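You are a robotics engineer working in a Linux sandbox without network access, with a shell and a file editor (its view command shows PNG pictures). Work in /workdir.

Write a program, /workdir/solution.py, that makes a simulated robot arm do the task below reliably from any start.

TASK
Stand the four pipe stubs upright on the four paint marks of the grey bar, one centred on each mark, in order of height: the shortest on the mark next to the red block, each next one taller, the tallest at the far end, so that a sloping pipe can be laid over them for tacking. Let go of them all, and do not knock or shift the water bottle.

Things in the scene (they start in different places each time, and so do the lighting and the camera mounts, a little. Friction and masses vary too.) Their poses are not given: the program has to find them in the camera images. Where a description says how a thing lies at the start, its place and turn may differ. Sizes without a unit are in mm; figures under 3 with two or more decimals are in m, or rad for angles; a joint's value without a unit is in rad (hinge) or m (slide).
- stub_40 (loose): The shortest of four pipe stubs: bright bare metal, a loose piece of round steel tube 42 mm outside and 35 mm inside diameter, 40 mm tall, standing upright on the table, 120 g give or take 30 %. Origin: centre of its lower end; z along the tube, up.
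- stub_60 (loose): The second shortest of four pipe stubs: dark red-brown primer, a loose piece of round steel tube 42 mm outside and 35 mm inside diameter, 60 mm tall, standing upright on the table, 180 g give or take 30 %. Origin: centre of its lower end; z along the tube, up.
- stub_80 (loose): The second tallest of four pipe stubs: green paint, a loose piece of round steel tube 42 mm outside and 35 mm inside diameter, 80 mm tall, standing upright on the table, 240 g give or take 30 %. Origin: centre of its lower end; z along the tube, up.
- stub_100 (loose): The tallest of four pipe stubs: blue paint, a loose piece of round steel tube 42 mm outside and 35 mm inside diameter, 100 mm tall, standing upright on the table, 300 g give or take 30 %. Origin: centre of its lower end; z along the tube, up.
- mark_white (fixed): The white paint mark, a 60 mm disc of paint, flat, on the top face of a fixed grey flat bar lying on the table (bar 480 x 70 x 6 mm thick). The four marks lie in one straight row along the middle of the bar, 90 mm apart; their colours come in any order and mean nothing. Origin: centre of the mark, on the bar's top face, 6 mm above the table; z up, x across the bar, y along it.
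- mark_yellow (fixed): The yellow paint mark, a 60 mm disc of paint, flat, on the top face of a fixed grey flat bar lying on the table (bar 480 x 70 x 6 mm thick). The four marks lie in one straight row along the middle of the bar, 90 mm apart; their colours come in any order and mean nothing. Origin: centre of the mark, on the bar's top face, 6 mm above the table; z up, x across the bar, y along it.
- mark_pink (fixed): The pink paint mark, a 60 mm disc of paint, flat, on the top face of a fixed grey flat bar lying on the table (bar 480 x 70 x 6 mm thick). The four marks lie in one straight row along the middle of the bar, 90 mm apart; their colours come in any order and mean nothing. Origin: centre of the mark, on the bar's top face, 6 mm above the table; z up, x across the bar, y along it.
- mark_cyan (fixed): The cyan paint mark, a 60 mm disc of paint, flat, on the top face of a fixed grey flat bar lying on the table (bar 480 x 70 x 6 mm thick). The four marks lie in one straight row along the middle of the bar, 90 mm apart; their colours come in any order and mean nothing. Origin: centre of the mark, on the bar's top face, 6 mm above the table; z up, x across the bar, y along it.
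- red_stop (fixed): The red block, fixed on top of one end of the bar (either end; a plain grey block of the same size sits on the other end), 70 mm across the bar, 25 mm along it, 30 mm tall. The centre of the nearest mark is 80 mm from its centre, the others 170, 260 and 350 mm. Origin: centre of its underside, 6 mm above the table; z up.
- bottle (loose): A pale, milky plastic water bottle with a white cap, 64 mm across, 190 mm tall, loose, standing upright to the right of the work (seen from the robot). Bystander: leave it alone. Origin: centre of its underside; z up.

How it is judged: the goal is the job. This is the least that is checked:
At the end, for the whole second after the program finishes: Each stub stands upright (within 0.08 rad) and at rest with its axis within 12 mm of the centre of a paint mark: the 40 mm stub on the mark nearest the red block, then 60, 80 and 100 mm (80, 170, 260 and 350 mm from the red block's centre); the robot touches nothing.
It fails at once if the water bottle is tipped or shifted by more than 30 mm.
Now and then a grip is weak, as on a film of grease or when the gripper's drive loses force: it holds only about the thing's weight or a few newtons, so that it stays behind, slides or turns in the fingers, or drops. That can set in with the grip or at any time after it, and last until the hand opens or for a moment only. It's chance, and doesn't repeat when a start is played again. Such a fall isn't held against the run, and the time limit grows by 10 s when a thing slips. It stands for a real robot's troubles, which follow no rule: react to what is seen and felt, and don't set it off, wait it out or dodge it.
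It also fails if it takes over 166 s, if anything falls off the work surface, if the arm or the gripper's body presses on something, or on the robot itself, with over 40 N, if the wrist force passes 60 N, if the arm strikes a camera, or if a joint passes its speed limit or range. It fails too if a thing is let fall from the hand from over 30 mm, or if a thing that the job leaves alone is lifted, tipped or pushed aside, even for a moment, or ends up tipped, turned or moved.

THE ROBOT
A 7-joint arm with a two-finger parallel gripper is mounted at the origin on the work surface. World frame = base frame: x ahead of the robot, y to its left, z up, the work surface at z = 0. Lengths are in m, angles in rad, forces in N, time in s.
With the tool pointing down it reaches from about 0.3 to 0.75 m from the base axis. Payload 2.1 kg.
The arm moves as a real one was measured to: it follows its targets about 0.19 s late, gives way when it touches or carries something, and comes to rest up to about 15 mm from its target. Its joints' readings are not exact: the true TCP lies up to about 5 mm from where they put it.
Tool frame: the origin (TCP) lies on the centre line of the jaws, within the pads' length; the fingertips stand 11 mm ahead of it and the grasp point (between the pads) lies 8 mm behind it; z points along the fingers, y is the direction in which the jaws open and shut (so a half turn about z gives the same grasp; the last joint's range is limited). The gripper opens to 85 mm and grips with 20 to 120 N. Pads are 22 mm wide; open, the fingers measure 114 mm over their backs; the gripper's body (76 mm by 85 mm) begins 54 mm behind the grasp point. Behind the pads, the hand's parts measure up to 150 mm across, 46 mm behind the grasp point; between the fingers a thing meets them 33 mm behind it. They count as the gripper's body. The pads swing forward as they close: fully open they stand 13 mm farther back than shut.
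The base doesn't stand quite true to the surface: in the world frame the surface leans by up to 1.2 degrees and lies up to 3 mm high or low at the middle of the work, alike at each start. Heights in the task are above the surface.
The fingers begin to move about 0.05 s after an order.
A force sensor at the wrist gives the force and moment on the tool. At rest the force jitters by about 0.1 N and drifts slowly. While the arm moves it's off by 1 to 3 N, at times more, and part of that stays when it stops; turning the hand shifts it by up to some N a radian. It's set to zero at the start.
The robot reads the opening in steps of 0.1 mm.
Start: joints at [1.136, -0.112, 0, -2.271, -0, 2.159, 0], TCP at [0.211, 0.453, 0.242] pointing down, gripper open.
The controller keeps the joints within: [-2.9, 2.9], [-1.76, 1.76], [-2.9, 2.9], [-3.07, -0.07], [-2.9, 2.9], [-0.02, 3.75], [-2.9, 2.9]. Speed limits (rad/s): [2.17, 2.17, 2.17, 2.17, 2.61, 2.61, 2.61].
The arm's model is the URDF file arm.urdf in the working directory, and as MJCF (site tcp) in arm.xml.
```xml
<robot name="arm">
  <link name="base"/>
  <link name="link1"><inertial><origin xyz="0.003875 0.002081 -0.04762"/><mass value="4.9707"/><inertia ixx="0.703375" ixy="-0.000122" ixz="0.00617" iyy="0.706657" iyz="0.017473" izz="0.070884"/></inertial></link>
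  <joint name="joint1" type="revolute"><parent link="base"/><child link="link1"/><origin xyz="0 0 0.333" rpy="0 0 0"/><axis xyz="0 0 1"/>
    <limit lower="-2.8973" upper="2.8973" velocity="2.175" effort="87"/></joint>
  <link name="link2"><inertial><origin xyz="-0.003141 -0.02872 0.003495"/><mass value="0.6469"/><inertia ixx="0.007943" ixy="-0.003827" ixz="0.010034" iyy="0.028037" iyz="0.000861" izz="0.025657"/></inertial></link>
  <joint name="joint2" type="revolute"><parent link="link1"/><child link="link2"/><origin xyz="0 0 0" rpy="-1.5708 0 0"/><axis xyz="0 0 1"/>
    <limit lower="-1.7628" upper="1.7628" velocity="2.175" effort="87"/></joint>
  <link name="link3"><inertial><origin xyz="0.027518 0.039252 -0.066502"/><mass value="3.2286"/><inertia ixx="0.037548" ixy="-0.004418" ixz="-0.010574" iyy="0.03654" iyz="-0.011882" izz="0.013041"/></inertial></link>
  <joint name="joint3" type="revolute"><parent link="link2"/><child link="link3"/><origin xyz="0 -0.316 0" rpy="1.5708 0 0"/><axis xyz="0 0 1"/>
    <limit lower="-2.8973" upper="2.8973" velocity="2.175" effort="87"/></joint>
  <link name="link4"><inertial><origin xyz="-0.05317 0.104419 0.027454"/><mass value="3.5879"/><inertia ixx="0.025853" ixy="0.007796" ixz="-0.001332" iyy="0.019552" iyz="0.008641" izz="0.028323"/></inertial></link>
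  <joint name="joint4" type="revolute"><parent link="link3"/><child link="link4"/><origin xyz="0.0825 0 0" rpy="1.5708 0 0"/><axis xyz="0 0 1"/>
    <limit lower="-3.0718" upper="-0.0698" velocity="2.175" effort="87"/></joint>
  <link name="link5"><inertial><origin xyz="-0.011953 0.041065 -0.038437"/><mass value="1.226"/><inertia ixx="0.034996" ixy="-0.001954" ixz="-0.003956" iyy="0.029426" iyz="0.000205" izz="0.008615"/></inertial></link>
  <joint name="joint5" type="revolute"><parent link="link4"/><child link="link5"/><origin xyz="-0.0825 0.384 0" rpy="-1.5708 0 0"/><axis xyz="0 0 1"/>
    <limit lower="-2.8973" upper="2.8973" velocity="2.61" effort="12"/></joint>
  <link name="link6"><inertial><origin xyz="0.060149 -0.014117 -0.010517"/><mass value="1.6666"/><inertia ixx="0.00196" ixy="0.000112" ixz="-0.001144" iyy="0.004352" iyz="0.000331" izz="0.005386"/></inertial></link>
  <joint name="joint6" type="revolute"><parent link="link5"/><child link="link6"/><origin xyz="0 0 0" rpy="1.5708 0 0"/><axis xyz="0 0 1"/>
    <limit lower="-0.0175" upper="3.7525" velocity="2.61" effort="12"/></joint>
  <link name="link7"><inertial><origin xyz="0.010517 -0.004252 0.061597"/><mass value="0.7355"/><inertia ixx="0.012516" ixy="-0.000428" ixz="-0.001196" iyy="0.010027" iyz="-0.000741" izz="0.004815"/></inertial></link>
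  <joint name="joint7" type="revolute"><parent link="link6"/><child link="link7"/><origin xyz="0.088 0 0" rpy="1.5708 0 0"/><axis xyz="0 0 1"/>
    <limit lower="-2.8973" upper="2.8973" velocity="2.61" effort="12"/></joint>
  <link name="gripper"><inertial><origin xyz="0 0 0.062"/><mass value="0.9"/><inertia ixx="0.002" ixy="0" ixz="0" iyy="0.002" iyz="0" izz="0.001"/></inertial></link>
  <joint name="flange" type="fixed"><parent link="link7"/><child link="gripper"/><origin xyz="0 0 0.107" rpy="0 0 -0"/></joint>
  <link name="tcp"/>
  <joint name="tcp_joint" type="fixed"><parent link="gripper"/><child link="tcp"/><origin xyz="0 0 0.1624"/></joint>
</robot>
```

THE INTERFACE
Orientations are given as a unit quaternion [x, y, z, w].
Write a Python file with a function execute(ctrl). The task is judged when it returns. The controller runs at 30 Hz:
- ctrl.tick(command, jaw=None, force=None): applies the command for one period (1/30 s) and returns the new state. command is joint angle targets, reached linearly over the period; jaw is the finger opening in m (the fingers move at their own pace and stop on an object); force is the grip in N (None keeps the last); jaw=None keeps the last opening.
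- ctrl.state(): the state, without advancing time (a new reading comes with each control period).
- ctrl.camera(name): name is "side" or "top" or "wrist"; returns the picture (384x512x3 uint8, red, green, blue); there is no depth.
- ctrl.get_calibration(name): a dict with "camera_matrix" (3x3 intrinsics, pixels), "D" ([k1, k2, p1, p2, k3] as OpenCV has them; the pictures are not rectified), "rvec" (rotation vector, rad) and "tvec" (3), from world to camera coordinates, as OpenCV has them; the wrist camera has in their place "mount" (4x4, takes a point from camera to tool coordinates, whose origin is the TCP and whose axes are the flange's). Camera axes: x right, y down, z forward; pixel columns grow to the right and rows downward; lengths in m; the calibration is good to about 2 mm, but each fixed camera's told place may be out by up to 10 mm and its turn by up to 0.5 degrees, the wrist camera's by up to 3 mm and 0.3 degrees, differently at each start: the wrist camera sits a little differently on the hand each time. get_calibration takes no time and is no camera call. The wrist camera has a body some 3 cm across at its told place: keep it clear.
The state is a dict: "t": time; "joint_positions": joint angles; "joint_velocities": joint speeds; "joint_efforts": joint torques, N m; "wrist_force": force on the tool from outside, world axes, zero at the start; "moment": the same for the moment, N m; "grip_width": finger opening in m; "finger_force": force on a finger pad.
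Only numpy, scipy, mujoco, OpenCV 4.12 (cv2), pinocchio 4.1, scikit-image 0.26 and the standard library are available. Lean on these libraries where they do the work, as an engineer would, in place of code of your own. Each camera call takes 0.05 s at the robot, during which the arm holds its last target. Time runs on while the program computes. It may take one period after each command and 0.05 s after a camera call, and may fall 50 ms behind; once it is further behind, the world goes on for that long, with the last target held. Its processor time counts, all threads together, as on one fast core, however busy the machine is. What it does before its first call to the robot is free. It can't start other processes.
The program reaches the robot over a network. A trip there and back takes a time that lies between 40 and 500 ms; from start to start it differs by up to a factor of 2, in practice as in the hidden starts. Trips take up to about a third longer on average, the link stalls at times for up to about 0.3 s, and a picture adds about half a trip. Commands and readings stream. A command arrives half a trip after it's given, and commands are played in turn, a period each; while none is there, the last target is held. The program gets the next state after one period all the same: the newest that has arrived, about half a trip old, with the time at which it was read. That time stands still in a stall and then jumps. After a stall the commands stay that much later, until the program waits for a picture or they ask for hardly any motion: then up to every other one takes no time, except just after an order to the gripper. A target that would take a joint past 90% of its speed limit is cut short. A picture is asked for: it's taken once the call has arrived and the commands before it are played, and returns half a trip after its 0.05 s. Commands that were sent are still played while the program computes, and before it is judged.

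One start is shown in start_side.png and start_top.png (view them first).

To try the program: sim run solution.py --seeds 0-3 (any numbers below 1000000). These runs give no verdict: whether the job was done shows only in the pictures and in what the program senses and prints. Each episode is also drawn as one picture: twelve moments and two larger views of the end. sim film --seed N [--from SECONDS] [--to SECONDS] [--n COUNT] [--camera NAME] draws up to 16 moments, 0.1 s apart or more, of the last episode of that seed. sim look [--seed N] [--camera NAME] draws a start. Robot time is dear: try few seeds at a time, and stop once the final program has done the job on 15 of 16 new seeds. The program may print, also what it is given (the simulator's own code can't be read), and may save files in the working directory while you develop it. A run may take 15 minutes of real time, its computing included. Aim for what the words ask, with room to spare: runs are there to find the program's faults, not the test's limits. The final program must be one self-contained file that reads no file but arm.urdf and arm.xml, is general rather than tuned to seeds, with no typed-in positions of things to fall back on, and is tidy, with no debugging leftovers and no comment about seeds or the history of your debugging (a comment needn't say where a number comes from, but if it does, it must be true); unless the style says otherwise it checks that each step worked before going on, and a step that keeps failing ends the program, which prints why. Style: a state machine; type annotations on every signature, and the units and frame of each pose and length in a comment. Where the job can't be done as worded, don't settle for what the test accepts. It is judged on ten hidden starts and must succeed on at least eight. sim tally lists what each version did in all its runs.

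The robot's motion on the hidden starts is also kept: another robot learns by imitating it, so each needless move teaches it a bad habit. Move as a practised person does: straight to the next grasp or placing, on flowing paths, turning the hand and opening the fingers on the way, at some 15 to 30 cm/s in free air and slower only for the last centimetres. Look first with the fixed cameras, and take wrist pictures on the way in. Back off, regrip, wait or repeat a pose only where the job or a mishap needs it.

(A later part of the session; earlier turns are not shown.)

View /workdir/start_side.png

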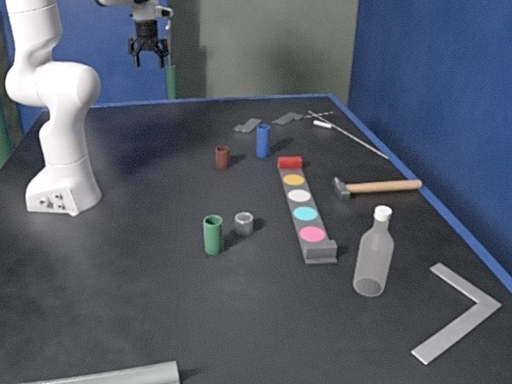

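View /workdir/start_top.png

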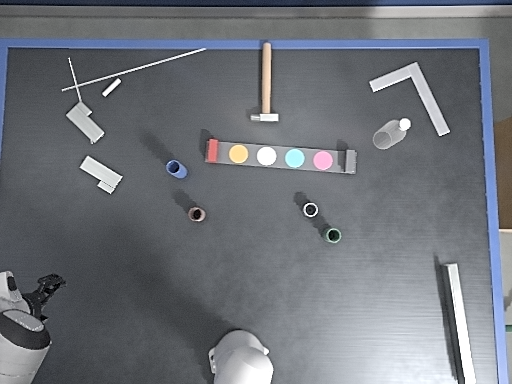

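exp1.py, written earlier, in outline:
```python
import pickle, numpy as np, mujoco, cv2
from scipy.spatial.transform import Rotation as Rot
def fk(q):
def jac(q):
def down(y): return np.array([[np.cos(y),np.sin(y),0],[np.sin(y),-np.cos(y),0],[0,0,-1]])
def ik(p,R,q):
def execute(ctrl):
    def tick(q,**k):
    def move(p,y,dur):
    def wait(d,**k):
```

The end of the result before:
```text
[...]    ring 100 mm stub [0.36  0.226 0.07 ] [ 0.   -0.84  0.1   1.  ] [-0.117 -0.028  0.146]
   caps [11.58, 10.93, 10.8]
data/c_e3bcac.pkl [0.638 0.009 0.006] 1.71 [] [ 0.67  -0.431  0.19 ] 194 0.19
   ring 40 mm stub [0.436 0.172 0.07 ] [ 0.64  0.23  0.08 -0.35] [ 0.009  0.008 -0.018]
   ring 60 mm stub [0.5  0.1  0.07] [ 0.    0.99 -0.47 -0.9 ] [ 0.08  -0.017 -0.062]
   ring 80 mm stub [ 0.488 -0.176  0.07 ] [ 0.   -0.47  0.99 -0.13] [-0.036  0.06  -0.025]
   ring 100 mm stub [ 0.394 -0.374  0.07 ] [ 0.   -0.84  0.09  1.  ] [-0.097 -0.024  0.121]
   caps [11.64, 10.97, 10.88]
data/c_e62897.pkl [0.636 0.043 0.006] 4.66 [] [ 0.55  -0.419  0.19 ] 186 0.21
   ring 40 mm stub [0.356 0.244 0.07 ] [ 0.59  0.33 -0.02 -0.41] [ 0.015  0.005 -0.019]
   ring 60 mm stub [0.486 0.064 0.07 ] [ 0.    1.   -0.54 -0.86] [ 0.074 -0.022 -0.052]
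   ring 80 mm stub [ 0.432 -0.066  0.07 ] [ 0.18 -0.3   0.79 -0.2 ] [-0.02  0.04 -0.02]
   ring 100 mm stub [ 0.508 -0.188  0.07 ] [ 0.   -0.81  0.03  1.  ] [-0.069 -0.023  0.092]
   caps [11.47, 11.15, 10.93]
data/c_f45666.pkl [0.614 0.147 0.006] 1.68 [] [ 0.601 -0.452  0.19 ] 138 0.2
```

```bash
cd /workdir; cat solution.py wrap.txt > dev.py; sim run dev.py --seeds 0-1 | grep -v -e ring -e caps
```

```text
seed 0: ran (35.23 s, 0.13 s of it while the program computed)
  peaks (forces smoothed over 0.04 s; joint_speed as a share of its limit): {'wrist_N': 6.27, 'joint_speed': 0.56}
  printed:
    0.00 SURVEY 40 mm stub
    0.55 CHOOSE 40 mm stub
       chose 80 mm stub [ 0.06 -0.19 -0.19]
    0.55 APPROACH 80 mm stub
       route 0.0 0.0 0.0
       standing 80 mm stub [-1.5  2.5 -2.1] 0.6 0.54
    2.76 GRASP 80 mm stub
       grip 0.041299999999999996 60.927775986492634
       grasp err [-0.6  0.2 -0.9 -1.1  2.   0.6] [-0.6  1.8  0.6  5.3  2.7 -0.7]
    4.36 CARRY 80 mm stub
       route 0.0 0.02 0.0
    6.47 SET_DOWN 80 mm stub
       held [ -1.9  -0.8 -27.9 -30. ] 0.59
       marks [ 1.7 -6.9  3.4 14.1] 90.3
       down True [ 0.2 -0.7  1.9 -4.8 -0.8  1.2] [-0.5  1.  -1.   5.4  4.3  1. ] 1.4
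    7.79 RELEASE 80 mm stub
    8.09 CHOOSE 80 mm stub
       chose 100 mm stub [ 0.01 -0.18 -0.18]
    8.09 APPROACH 100 mm stub
       route 0.02 0.0 0.0
       standing 100 mm stub [ 2.  -8.5 -1.4] 0.62 1.0
    10.96 GRASP 100 mm stub
       grip 0.041299999999999996 61.2349564768374
       grasp err [-0.7 -0.2 -1.1 -0.4  3.9  0.8] [ 0.3  0.   0.2  3.9 -1.3  0.7]
    12.57 CARRY 100 mm stub
       route 0.0 0.02 0.0
    14.81 SET_DOWN 100 mm stub
       held [  5.1   0.4 -22.6  35.8] 0.56
       marks [-1.7 -1.  -1.8 -0.7] 62.9
       down False [ 0.2  0.8  5.2  6.8 -1.1 -1.6] [ 0.3 -0.4  1.5 -2.4  1.6  0.3] 1.9
    16.80 RELEASE 100 mm stub
    17.09 CHOOSE 100 mm stub
       chose 60 mm stub [ 0.29 -0.18 -1.23]
    17.09 APPROACH 60 mm stub
       route 0.0 0.0 0.0
       standing 60 mm stub [ 4.1 -5.  -1.7] 0.64 0.78
    18.59 GRASP 60 mm stub
       grip 0.040459999999999996 60.54770942777395
       grasp err [-1.3 -0.  -1.8 -0.3  2.9 -0.5] [ 0.2  0.6  1.   4.3  0.2 -1.4]
    20.18 CARRY 60 mm stub
       route 0.0 0.0 0.035
    21.99 SET_DOWN 60 mm stub
       held [ -2.4  -0.4 -28.4 -34. ] 0.65
       marks [ 1.5 -0.6  1.3 -3.3] 60.2
       down True [ 0.8  0.8  0.7  5.2 -1.7  2.2] [-0.1  1.   0.2  3.   1.9 -2.8] 0.9
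    23.30 RELEASE 60 mm stub
    23.65 CHOOSE 60 mm stub
       chose 40 mm stub [ 0.12 -0.18 -0.97]
    23.65 APPROACH 40 mm stub
       route 0.0 0.0 0.0
       standing 40 mm stub [ 1.3 -4.  -1.6] 0.72 0.96
    26.00 GRASP 40 mm stub
       grip 0.04004 60.45783263096709
       grasp err [-1.8 -0.3 -3.1  0.1  5.2 -2.9] [0.  1.  1.7 2.1 0.4 1.2]
    27.69 CARRY 40 mm stub
       route 0.0 0.0 0.0
    29.19 SET_DOWN 40 mm stub
       held [ -2.3  -0.7 -19.4 -30.5] 0.58
       marks [1.8 0.8 0.7 1. ] 48.5
       down False [ 0.6  0.2  1.6  0.4 -0.9  2.6] [-1.5  1.   1.1  2.4  3.6 -1.1] 1.8
    31.43 RELEASE 40 mm stub
    31.77 CHOOSE 40 mm stub
    31.77 VERIFY 40 mm stub
       route 0.0 0.0 0.0
       marks [ 0.7 -2.4  0.3 -1. ] 84.7
       standing 40 mm stub [ 1.6 -0.4 -4.5] 0.61 0.74
    40 mm stub: 1.8 mm from its mark's centre
       standing 60 mm stub [ 4.2  0.6 -5.5] 0.51 0.92
       standing 60 mm stub [-24.1 -30.3  13.1] 0.21 0.07
    60 mm stub: 1.5 mm from its mark's centre
       standing 80 mm stub [ 2.1 -3.  -2.6] 0.61 0.78
    80 mm stub: 0.5 mm from its mark's centre
       standing 100 mm stub [ 0.  -4.4  3.4] 0.67 1.0
    100 mm stub: 5.2 mm from its mark's centre
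    log 9e226
seed 1: ran (33.11 s, 0.13 s of it while the program computed)
  peaks (forces smoothed over 0.04 s; joint_speed as a share of its limit): {'wrist_N': 7.67, 'joint_speed': 0.52}
  printed:
    0.00 SURVEY 40 mm stub
    0.49 CHOOSE 40 mm stub
       chose 40 mm stub [0.12 0.18 0.18]
    0.49 APPROACH 40 mm stub
       route 0.0 0.0 0.0
       standing 40 mm stub [ 15.8 -15.1  -1.4] 0.65 0.93
    2.89 GRASP 40 mm stub
       grip 0.04074 60.54566379636526
       grasp err [-2.3 -0.1 -0.5 -2.3  3.2  0.8] [ 0.   0.9 -0.8  4.5  2.7 -0.7]
    4.46 CARRY 40 mm stub
       route 0.0 0.0 0.0
    5.92 SET_DOWN 40 mm stub
       held [ -1.9   2.4 -19.8 -30. ] 0.6
       marks [ 2.  -0.8  4.3 13.9] 53.5
       down True [ 0.8 -0.2  3.  -1.6 -1.8  0.3] [-0.8  0.9 -0.8  2.2  4.3  2. ] 0.2
    7.22 RELEASE 40 mm stub
    7.52 CHOOSE 40 mm stub
       chose 100 mm stub [0.  0.2 0.2]
    7.52 APPROACH 100 mm stub
       route 0.02 0.02 0.0
       standing 100 mm stub [ 2.3 -1.9  0.6] 0.5 1.0
       standing 100 mm stub [29.3 14.4 15.1] 0.19 0.95
    9.66 GRASP 100 mm stub
       grip 0.041299999999999996 61.177105251699686
       grasp err [-0.4 -0.7 -0.7  0.1  3.1 -0.2] [0.1 1.2 0.2 3.8 1.1 1.4]
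    11.22 CARRY 100 mm stub
       route 0.0 0.0 0.0
    12.57 SET_DOWN 100 mm stub
       held [ -0.2   2.4 -26.7 -20.4] 0.56
       marks [-4.5 -3.9 -1.7  1.9] 72.5
       down True [ 2.1 -1.2  0.6 -1.5 -1.2  0.1] [-1.7  1.  -0.2  2.3  3.3  2. ] 1.6
    13.89 RELEASE 100 mm stub
    14.19 CHOOSE 100 mm stub
       chose 60 mm stub [0.  0.2 0.2]
    14.19 APPROACH 60 mm stub
       route 0.0 0.0 0.0
       standing 60 mm stub [-2.6 -5.9 -2.2] 0.52 0.99
       standing 60 mm stub [ 37.4   1.5 -10.5] 0.24 0.44
    16.85 GRASP 60 mm stub
       grip 0.04088 60.559204928576946
       grasp err [-1.9  1.1 -2.5  4.3  0.5 -2.1] [ 1.   0.1  1.7  1.8 -0.1  0.6]
    18.45 CARRY 60 mm stub
       route 0.0 0.0 0.0
    21.08 SET_DOWN 60 mm stub
       held [ -1.    2.5 -25.8 -21.1] 0.56
       marks [ 4.1  2.3  1.6 -1.4] 65.7
       down True [-1.6 -0.6  2.3  6.6 -1.1 -1.6] [ 1.6  1.5 -1.2 -2.9  4.6  0.7] 1.6
    22.38 RELEASE 60 mm stub
    22.67 CHOOSE 60 mm stub
       chose 80 mm stub [0.13 0.2  1.24]
    22.67 APPROACH 80 mm stub
       route 0.0 0.0 0.0
       standing 80 mm stub [ 2.4  2.2 -1.3] 0.56 0.72
    24.55 GRASP 80 mm stub
       grip 0.041299999999999996 60.63877089880407
       grasp err [-1.9 -0.3 -0.7 -1.6  3.3 -0.4] [ 0.6  1.1  0.1  4.6  1.3 -1.4]
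    26.12 CARRY 80 mm stub
       route 0.0 0.0 0.0
    27.91 SET_DOWN 80 mm stub
       held [ -1.6   2.  -28.1 -25.8] 0.57
       marks [-2.   1.9 -1.  -2.6] 56.2
       down True [ 2.6 -1.3  0.9 -5.9 -2.7  8.6] [-2.3  0.5 -1.4  2.1  5.2 -7.4] 2.0
    29.21 RELEASE 80 mm stub
    29.56 CHOOSE 80 mm stub
    29.56 VERIFY 80 mm stub
       route 0.0 0.0 0.0
       marks [ 2.5 -4.6  0.9 -2.6] 84.0
       standing 40 mm stub [ 0.7 -0.1 -8. ] 0.61 0.0
       standing 40 mm stub [13.9 48.1 -6.8] 0.18 0.73
       standing 60 mm stub [  3.1  -1.9 -16.9] 0.41 0.96
       standing 60 mm stub [47.1 19.7 -6.5] 0.2 0.08
       standing 80 mm stub [ 3.8 -6.7 -6.6] 0.49 0.87
       standing 80 mm stub [-15.3   4.6  -9.5] 0.34 0.84
    80 mm stub: 1.2 mm from its mark's centre
       standing 100 mm stub [ 3.  -3.2 -2.8] 0.63 0.99
    100 mm stub: 2.7 mm from its mark's centre
    log 8cead
seed 0 drawn, picture: /workdir/pics/film_21_0.png
seed 1 drawn, picture: /workdir/pics/film_21_1.png
2 run
```

View /workdir/pics/film_21_0.png

```bash
cd /workdir; cat > show.py <<'E'
import pickle,sys,cv2,numpy as np
ims=[]
for h in sys.argv[1:]:
    L=pickle.load(open(f'data/r_{h}.pkl','rb'));ims+=[p[1] for p in L['pics'][2:]]
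while len(ims)%4: ims.append(ims[0]*0)
cv2.imwrite('z.png',np.vstack([np.hstack(ims[i:i+4]) for i in range(0,len(ims),4)])[...,::-1])
E
python3 show.py 9e226 8cead
cat > trace.py <<'E'
import pickle,sys,numpy as np
from exp1 import fk
np.set_printoptions(suppress=True,linewidth=170,precision=1)
L=pickle.load(open(f'data/r_{sys.argv[1]}.pkl','rb'));a,b=map(float,sys.argv[2:4]);st=int(sys.argv[4])
for q,s,k,r in L['ticks'][::st]:
    if a<s['t']<b: print('%.2f'%s['t'],'ref',fk(r)[:3,3]*1e3,'meas',fk(s['joint_positions'])[:3,3]*1e3,'F',s['wrist_force'],'M',s['moment']*100,'w %.1f f %.1f'%(s['grip_width']*1e3,s['finger_force']),k or '')
E
python3 trace.py 9e226 10.9 17.6 2
```

View /workdir/z.png

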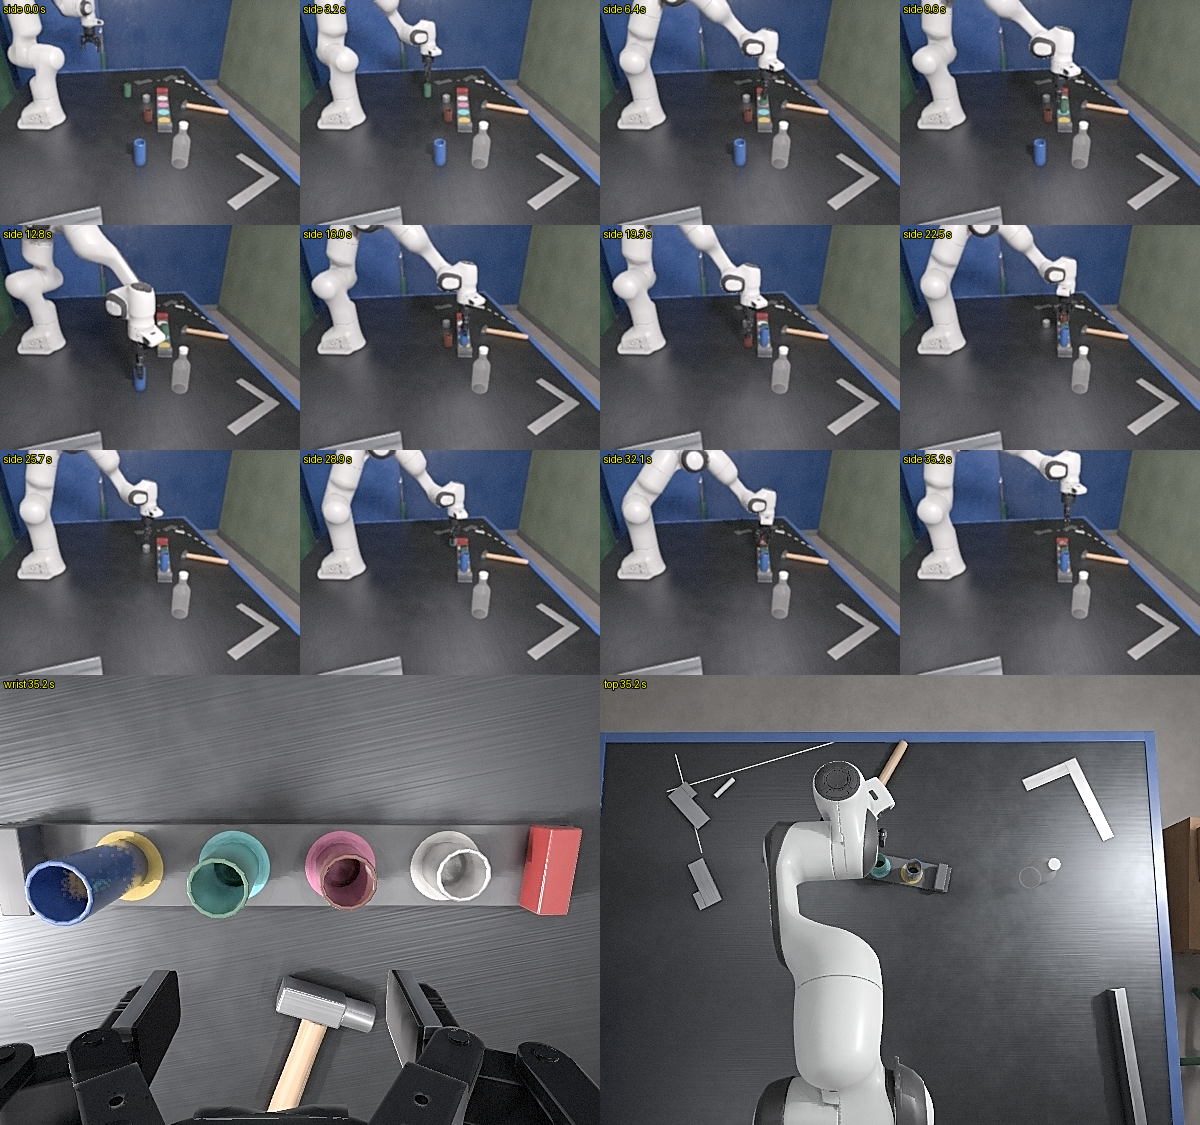

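```text
11.01 ref [ 423.1 -390.4  135. ] meas [ 422.5 -389.2  136.1] F [ 0.2 -0.1  0. ] M [ 2.8 10.1  0.7] w 75.0 f 0.0 
11.07 ref [ 423.1 -390.5  134.8] meas [ 422.5 -389.2  136.1] F [-0.  -0.  -0.1] M [ 2.   9.6 -0.9] w 75.0 f 0.0 
11.14 ref [ 423.2 -390.9  133.4] meas [ 422.5 -389.3  136.1] F [-0.1 -0.3  0.1] M [ 1.2 10.2 -0.7] w 75.0 f 0.0 
11.20 ref [ 423.5 -392.2  130. ] meas [ 422.5 -389.3  136.1] F [ 0.2 -0.1 -0. ] M [ 1.8  9.7 -0.4] w 75.0 f 0.0 
11.28 ref [ 424.  -394.1  124.4] meas [ 422.6 -389.2  136.1] F [-0.4 -0.2  0.1] M [ 2.1 11.2  1.2] w 75.0 f 0.0 
11.34 ref [ 424.4 -396.2  117.7] meas [ 422.9 -388.9  135.5] F [-0.1  0.2  0.1] M [ 3.7 10.3 -0.6] w 75.0 f 0.0 
11.39 ref [ 424.8 -397.8  110.7] meas [ 422.9 -389.   134.2] F [-0.1  0.1  0.7] M [ 8.5 11.8  0.6] w 75.0 f 0.0 
11.47 ref [ 425.  -398.7  103.5] meas [ 423.4 -390.6  130.4] F [-0.  -0.3 -0.2] M [3.3 9.9 0.3] w 75.0 f 0.0 
11.53 ref [ 425.1 -398.9   96.2] meas [ 423.9 -392.7  124.8] F [ 0.1 -0.6  0.5] M [ 2.7  9.3 -0.2] w 75.0 f 0.0 
11.61 ref [ 425.1 -398.9   88.9] meas [ 424.4 -395.1  117.3] F [-0.3 -0.9  0.3] M [-1.   9.8 -0.1] w 75.0 f 0.0 
11.68 ref [ 425.1 -398.9   81.8] meas [ 424.6 -396.7  110.1] F [ 0.2 -1.5  0.5] M [-3.7  9.   0.1] w 75.0 f 0.0 
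11.73 ref [ 425.1 -398.9   75.9] meas [ 424.7 -397.5  103.8] F [ 1.1 -1.2  0.3] M [-1.4  9.8 -0.3] w 75.0 f 0.0 
11.81 ref [ 425.1 -398.9   72.3] meas [ 425.  -398.    95.7] F [-0.  -0.7  0.2] M [ 1.1  8.9 -0.4] w 75.0 f 0.0 
11.88 ref [ 425.1 -398.9   70.9] meas [ 425.2 -398.2   88.6] F [-0.1 -1.1 -0.3] M [ 0.1  7.1 -0.4] w 75.0 f 0.0 
11.93 ref [ 425.1 -398.9   70.6] meas [ 425.2 -398.3   82.5] F [ 1.5 -0.9 -0.3] M [ 0.7  9.  -0.4] w 75.0 f 0.0 
12.01 ref [ 425.1 -398.9   70.6] meas [ 425.2 -398.1   76.2] F [ 0.2 -1.  -1.5] M [ 0.4 11.1 -0.1] w 75.0 f 0.0 
12.07 ref [ 425.1 -398.9   70.6] meas [ 425.2 -398.1   72.8] F [ 0.4 -0.  -1. ] M [ 0.6 10.4 -0.9] w 75.0 f 0.0 
12.12 ref [ 425.1 -398.9   70.6] meas [ 425.2 -398.    71.7] F [ 0.6 -0.5 -0.4] M [ 1.1 10.5 -0.8] w 75.0 f 0.0 
12.21 ref [ 425.1 -398.9   70.6] meas [ 425.4 -398.    71.3] F [ 0.1 -0.3  0.1] M [ 0.6  9.7 -0.2] w 75.0 f 0.0 
12.28 ref [ 425.1 -398.9   70.6] meas [ 425.4 -398.    71.3] F [ 0.3 -0.4 -0.2] M [0.  8.8 1.3] w 71.5 f 0.0 
12.34 ref [ 425.1 -398.9   70.6] meas [ 425.4 -398.1   71.3] F [ 0.3 -0.2 -0.1] M [ 2.2  9.9 -0.7] w 62.2 f 0.0 
12.40 ref [ 425.1 -398.9   70.6] meas [ 425.4 -398.1   71.3] F [ 0.  -0.1  0.1] M [ 1.3 10.1  0.3] w 53.6 f 0.0 
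12.47 ref [ 425.1 -398.9   70.6] meas [ 425.4 -398.2   71.3] F [-3.3  2.7 18.4] M [27.8 94.9  4.8] w 42.3 f 22.0 
12.54 ref [ 425.1 -398.9   70.6] meas [ 425.7 -398.8   72. ] F [ 0.7 -0.2 -2.8] M [-3.6  5.7 -0.1] w 41.3 f 60.8 
12.61 ref [ 425.1 -398.9   70.6] meas [ 425.8 -398.7   71.7] F [-0.1  0.2  2.2] M [-2.7 34.2 -1.3] w 41.3 f 61.4 
12.67 ref [ 425.1 -398.9   70.8] meas [ 425.8 -398.7   71.7] F [-0.2  0.4  2.8] M [13.5 29.5 -1.1] w 41.3 f 61.4 
12.73 ref [ 425.1 -398.9   72.2] meas [ 425.8 -398.7   71.7] F [-0.2  0.5  2.5] M [10.9 30.5 -1.3] w 41.3 f 61.4 
12.81 ref [ 425.1 -398.9   75.9] meas [ 425.8 -398.7   71.7] F [0.2 0.8 2.7] M [10.  30.8 -1.4] w 41.3 f 61.4 
12.87 ref [ 425.1 -398.9   82.6] meas [ 425.8 -398.7   71.7] F [-0.1  0.2  2.6] M [ 6.4 32.4 -2.5] w 41.3 f 61.4 
12.94 ref [ 425.1 -398.8   92.2] meas [ 425.8 -398.7   71.8] F [ 0.2 -0.1 -0.8] M [-2.5 25.1 -1.6] w 41.3 f 61.2 
13.00 ref [ 425.9 -397.5  102.7] meas [ 425.9 -398.8   72.1] F [ 0.8 -0.6 -4.3] M [-4.8  5.1 -0.5] w 41.3 f 60.9 
13.07 ref [ 428.2 -393.6  111.8] meas [ 425.7 -398.3   73.7] F [ 1.   0.1 -5.2] M [-1.5  6.8 -0.7] w 41.3 f 60.9 
13.14 ref [ 432.7 -385.9  118.2] meas [ 425.2 -397.6   79.5] F [ 0.3 -1.  -5.4] M [-0.4 10.3  0. ] w 41.3 f 60.9 
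13.20 ref [ 439.5 -374.3  121.9] meas [ 425.3 -397.2   86.9] F [-0.3 -0.6 -4.3] M [-5.7 13.6 -0.4] w 41.3 f 60.9 
13.27 ref [ 447.9 -360.   123.6] meas [ 426.4 -396.3   97.1] F [-1.1 -0.8 -4. ] M [-19.7  16.5  -1.4] w 41.3 f 60.9 
13.34 ref [ 456.9 -344.7  124.5] meas [ 429.3 -392.5  108. ] F [-0.6 -1.8 -2.7] M [-21.7  24.2  -0.2] w 41.3 f 60.9 
13.41 ref [ 466.1 -329.2  125.4] meas [ 433.9 -385.8  115.3] F [-0.3 -2.  -2.6] M [-30.2  22.1  -1. ] w 41.3 f 60.9 
13.47 ref [ 475.2 -313.7  126.2] meas [ 439.6 -376.7  119.4] F [-1.4 -1.7 -2.1] M [-28.   18.2   0.3] w 41.3 f 60.9 
13.53 ref [ 484.3 -298.2  127. ] meas [ 446.6 -364.9  121.6] F [-0.9 -0.4 -3.5] M [-13.9  15.4  -0.2] w 41.3 f 60.9 
13.60 ref [ 493.4 -282.7  127.9] meas [ 456.5 -347.6  122.9] F [-0.1 -0.4 -4.7] M [-6.7  6.9 -0.6] w 41.3 f 60.9 
13.68 ref [ 502.6 -267.2  128.7] meas [ 466.7 -329.5  123.7] F [ 0.7 -0.2 -3.3] M [-2.1  7.3 -0.3] w 41.3 f 60.9 
13.74 ref [ 511.7 -251.7  129.5] meas [ 475.8 -313.7  124.3] F [-0.7 -0.2 -3.3] M [-2.   5.5 -0.2] w 41.3 f 61.0 
13.81 ref [ 520.8 -236.2  130.4] meas [ 485. -298.  125.] F [-0.9 -1.2 -3.4] M [-2.5  5.8  0.4] w 41.3 f 61.0 
13.88 ref [ 529.9 -220.7  131.2] meas [ 494.2 -282.4  125.7] F [-0.5 -0.  -4.1] M [-1.9  2.9 -0.3] w 41.3 f 60.9 
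13.94 ref [ 539.  -205.2  132. ] meas [ 503.1 -266.7  126.4] F [-1.3 -0.3 -3.7] M [-1.2  9.6  0.5] w 41.3 f 60.9 
14.00 ref [ 548.2 -189.7  132.9] meas [ 510.6 -252.9  127.1] F [-0.1  0.4 -2.8] M [-1.   6.5 -1.1] w 41.3 f 61.0 
14.07 ref [ 557.3 -174.2  133.7] meas [ 520.4 -235.4  128.7] F [ 0.6  0.3 -2.5] M [-2.2  7.5  0.5] w 41.3 f 61.0 
14.14 ref [ 566.4 -158.7  134.5] meas [ 529.3 -220.   130.3] F [ 0.3  0.5 -4.2] M [-1.3  5.9  0.3] w 41.3 f 61.0 
14.19 ref [ 575.5 -143.3  135.3] meas [ 536.1 -208.5  131.4] F [-0.1 -0.5 -3.9] M [-2.5  5.8 -0.9] w 41.3 f 61.0 
14.28 ref [ 584.  -128.9  135.2] meas [ 547.5 -189.3  133. ] F [ 0.3 -1.2 -3.9] M [-2.1  5.8 -0.5] w 41.3 f 61.0 
14.34 ref [ 591.  -117.   133.3] meas [ 556.5 -173.8  134.1] F [ 0.2 -0.4 -3.5] M [-2.3  5.4 -1.4] w 41.3 f 61.0 
14.41 ref [ 595.9 -108.8  129.4] meas [ 565.6 -158.4  135.1] F [ 1.3 -1.  -3.9] M [-2.4  4.9 -1.2] w 41.3 f 61.0 
14.47 ref [ 598.4 -104.6  124.5] meas [ 573.4 -145.   135.7] F [ 1.  -0.1 -2.7] M [ 2.9  1.2 -0.5] w 41.3 f 61.0 
14.54 ref [ 599.2 -103.1  120.5] meas [ 583.  -128.9  135.6] F [ 0.8  0.3 -3.2] M [14.8 -2.1  0.1] w 41.3 f 60.9 
14.59 ref [ 599.3 -102.9  118.2] meas [ 588.5 -119.7  134.4] F [ 1.3  1.4 -3.2] M [23.1 -2.  -0.2] w 41.3 f 60.9 
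14.67 ref [ 599.3 -102.9  117.6] meas [ 594.1 -109.2  130.6] F [ 1.4  1.3 -3. ] M [ 24.3 -15.2  -0.8] w 41.3 f 61.0 
14.72 ref [ 599.3 -102.9  117.5] meas [ 596.5 -104.2  126.6] F [ 0.7  0.5 -3.6] M [21.8 -4.4 -0.4] w 41.3 f 61.0 
14.81 ref [ 599.3 -102.9  117.5] meas [ 598.4 -101.4  121.5] F [ 0.8  0.8 -3.8] M [11.1  0.6 -0.3] w 41.3 f 61.0 
15.19 ref [ 599.3 -102.9  117.5] meas [ 598.8 -102.8  117.5] F [ 0.2 -0.2 -3.7] M [-0.9  5.8 -0.2] w 41.3 f 61.0 
15.26 ref [ 599.1 -102.9  116.8] meas [ 598.8 -102.8  117.5] F [ 0.  -0.5 -3.6] M [-0.1  3.8 -0.9] w 41.3 f 61.0 
15.32 ref [ 598.4 -102.9  114.5] meas [ 598.8 -102.8  117.5] F [ 0.2 -0.6 -3.6] M [-0.1  4.2  0.2] w 41.3 f 61.0 
15.39 ref [ 597.  -102.9  109.8] meas [ 598.8 -102.7  117.5] F [ 0.1 -0.4 -3.7] M [ 4.1  3.8 -0.2] w 41.3 f 61.0 
15.46 ref [ 595.3 -102.8  103.5] meas [ 598.8 -102.9  117.4] F [ 0.4 -0.2 -3.1] M [-0.   3.6 -0.5] w 41.3 f 61.0 
15.53 ref [ 594.1 -102.8   97. ] meas [ 598.5 -103.3  116.3] F [ 0.4 -0.8 -3. ] M [-0.9  0.7  0.2] w 41.3 f 61.0 
15.59 ref [ 593.6 -102.8   91.7] meas [ 597.9 -103.4  113.9] F [ 1.2 -1.  -2.7] M [-0.5 -5.5 -1.3] w 41.3 f 61.0 
15.67 ref [ 593.5 -102.8   88.1] meas [ 596.2 -103.4  108.6] F [ 1.6 -0.3 -3.9] M [ 2.   3.7 -0.1] w 41.3 f 61.0 
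15.73 ref [ 593.5 -102.8   85.7] meas [ 594.3 -103.2  102.8] F [ 1.  -0.1 -3.3] M [ 2.7 15.3 -0.2] w 41.3 f 61.0 
15.80 ref [ 593.5 -102.8   83.6] meas [ 593.2 -103.1   97. ] F [-0.2  0.2 -4.3] M [ 4.2 19.  -0.6] w 41.3 f 61.0 
15.86 ref [ 593.5 -102.8   81.7] meas [ 592.7 -103.1   92.6] F [-0.  -0.  -4.6] M [ 5.  18.6 -0.1] w 41.3 f 61.0 
15.93 ref [ 593.5 -102.8   80.2] meas [ 592.6 -103.2   88.8] F [ 0.5  0.2 -5. ] M [ 5.4 16.   0.1] w 41.3 f 61.0 
15.99 ref [ 593.5 -102.8   79.3] meas [ 592.7 -103.4   86.1] F [-0.  -0.1 -3.7] M [ 4.3 13.8 -0.7] w 41.3 f 61.0 
16.07 ref [ 593.5 -102.8   78.9] meas [ 592.8 -103.5   83.6] F [ 0.7 -0.6 -3.8] M [ 4.4 13.1 -0.6] w 41.3 f 61.0 
16.13 ref [ 593.5 -102.8   78.9] meas [ 592.9 -103.5   81.7] F [ 0.2 -0.3 -4.1] M [ 3.2 14.8 -0.4] w 41.3 f 61.0 
16.19 ref [ 593.5 -102.8   78.9] meas [ 592.9 -103.5   80.3] F [ 0.8 -0.4 -4.3] M [ 4.1 13.4 -0.2] w 41.3 f 61.0 
16.27 ref [ 593.5 -102.8   78.9] meas [ 593.2 -103.6   79.6] F [-0.3 -0.6 -1.7] M [ 7.1 32.8 -0.4] w 41.3 f 61.1 
16.33 ref [ 593.5 -102.8   78.9] meas [ 593.3 -103.6   79.7] F [-0.3 -0.3 -2.1] M [ 8.  26.9 -0.1] w 41.3 f 61.1 
16.40 ref [ 593.5 -102.8   78.9] meas [ 593.3 -103.6   79.7] F [-0.3 -0.4 -2. ] M [ 6.9 24.4  0. ] w 41.3 f 61.1 
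16.40 ref [ 593.5 -102.8   78.9] meas [ 593.3 -103.6   79.7] F [-0.3 -0.4 -2. ] M [ 6.9 24.4  0. ] w 41.3 f 61.1 
16.52 ref [ 593.5 -102.8   78.9] meas [ 593.3 -103.6   79.7] F [-0.2 -0.2 -1.7] M [ 5.7 25.4 -0.2] w 41.3 f 61.1 
16.59 ref [ 593.5 -102.8   78.9] meas [ 593.3 -103.6   79.7] F [-0.2 -0.4 -1.9] M [ 6.1 23.9 -1.4] w 41.3 f 61.1 
16.67 ref [ 593.5 -102.8   78.9] meas [ 593.3 -103.6   79.7] F [-0.1 -0.3 -1.8] M [ 7.1 24.5  0.6] w 41.3 f 61.1 
16.73 ref [ 593.5 -102.8   78.9] meas [ 593.3 -103.6   79.7] F [-0.1 -0.2 -1.7] M [ 5.5 25.2 -0.1] w 41.3 f 61.1 
16.80 ref [ 593.5 -102.8   78.9] meas [ 593.3 -103.6   79.7] F [-0.  -0.3 -1.6] M [ 6.3 25.8 -0.1] w 41.3 f 61.1 
16.86 ref [ 593.5 -102.8   79.1] meas [ 593.3 -103.6   79.7] F [-0.1 -0.3 -1.8] M [ 5.7 24.2  0.5] w 41.3 f 61.1 
16.92 ref [ 593.5 -102.8   79.7] meas [ 593.3 -103.6   79.7] F [-0.2 -0.3 -1.7] M [ 5.9 24.1 -0.2] w 41.3 f 61.1 
17.00 ref [ 593.5 -102.8   79.7] meas [ 593.3 -103.6   79.7] F [-0.1 -0.3 -1.7] M [ 6.8 25.2 -0.1] w 41.3 f 61.1 
17.07 ref [ 593.5 -102.8   79.7] meas [ 593.3 -103.6   79.6] F [-0.1 -0.5 -0.6] M [ 7.1 19.6 -0.8] w 44.8 f 0.0 
17.13 ref [ 593.5 -102.8   79.7] meas [ 593.6 -103.7   80.1] F [ 0.1 -0.2  0.6] M [ 4.9 14.6 -0.6] w 54.5 f 0.0 {'jaw': 0.075, 'force': 60.0}
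17.20 ref [ 593.5 -102.8   79.9] meas [ 593.8 -103.8   80.6] F [ 0.2 -0.5  0.2] M [ 3.6 14.9 -0.5] w 64.3 f 0.0 
17.27 ref [ 593.5 -102.8   81.2] meas [ 593.8 -103.8   80.7] F [ 0.1 -0.3  0. ] M [ 3.9 15.  -0.6] w 73.5 f 0.0 
17.33 ref [ 593.5 -102.8   84.9] meas [ 593.9 -103.7   80.7] F [ 0.1 -0.3 -0. ] M [ 3.6 14.1 -0.8] w 75.0 f 0.0 
17.39 ref [ 593.5 -102.8   91.7] meas [ 593.9 -103.7   80.7] F [ 0.4 -0.6  0.1] M [ 4.3 14.1 -0.4] w 75.0 f 0.0 
17.47 ref [ 593.2 -102.7  101. ] meas [ 593.8 -103.7   80.9] F [ 0.2 -0.8 -0.6] M [ 3.1 14.9 -0.3] w 75.0 f 0.0 
17.53 ref [ 591.6 -102.1  110.5] meas [ 593.6 -103.6   82.3] F [ 0.3 -0.3 -2.2] M [ 1.7 17.1  0.2] w 75.0 f 0.0 
17.59 ref [ 587.  -100.4  117.1] meas [ 593.4 -103.6   85.6] F [-0.1  0.2 -2. ] M [ 3.2 18.2  1.1] w 75.0 f 0.0
```

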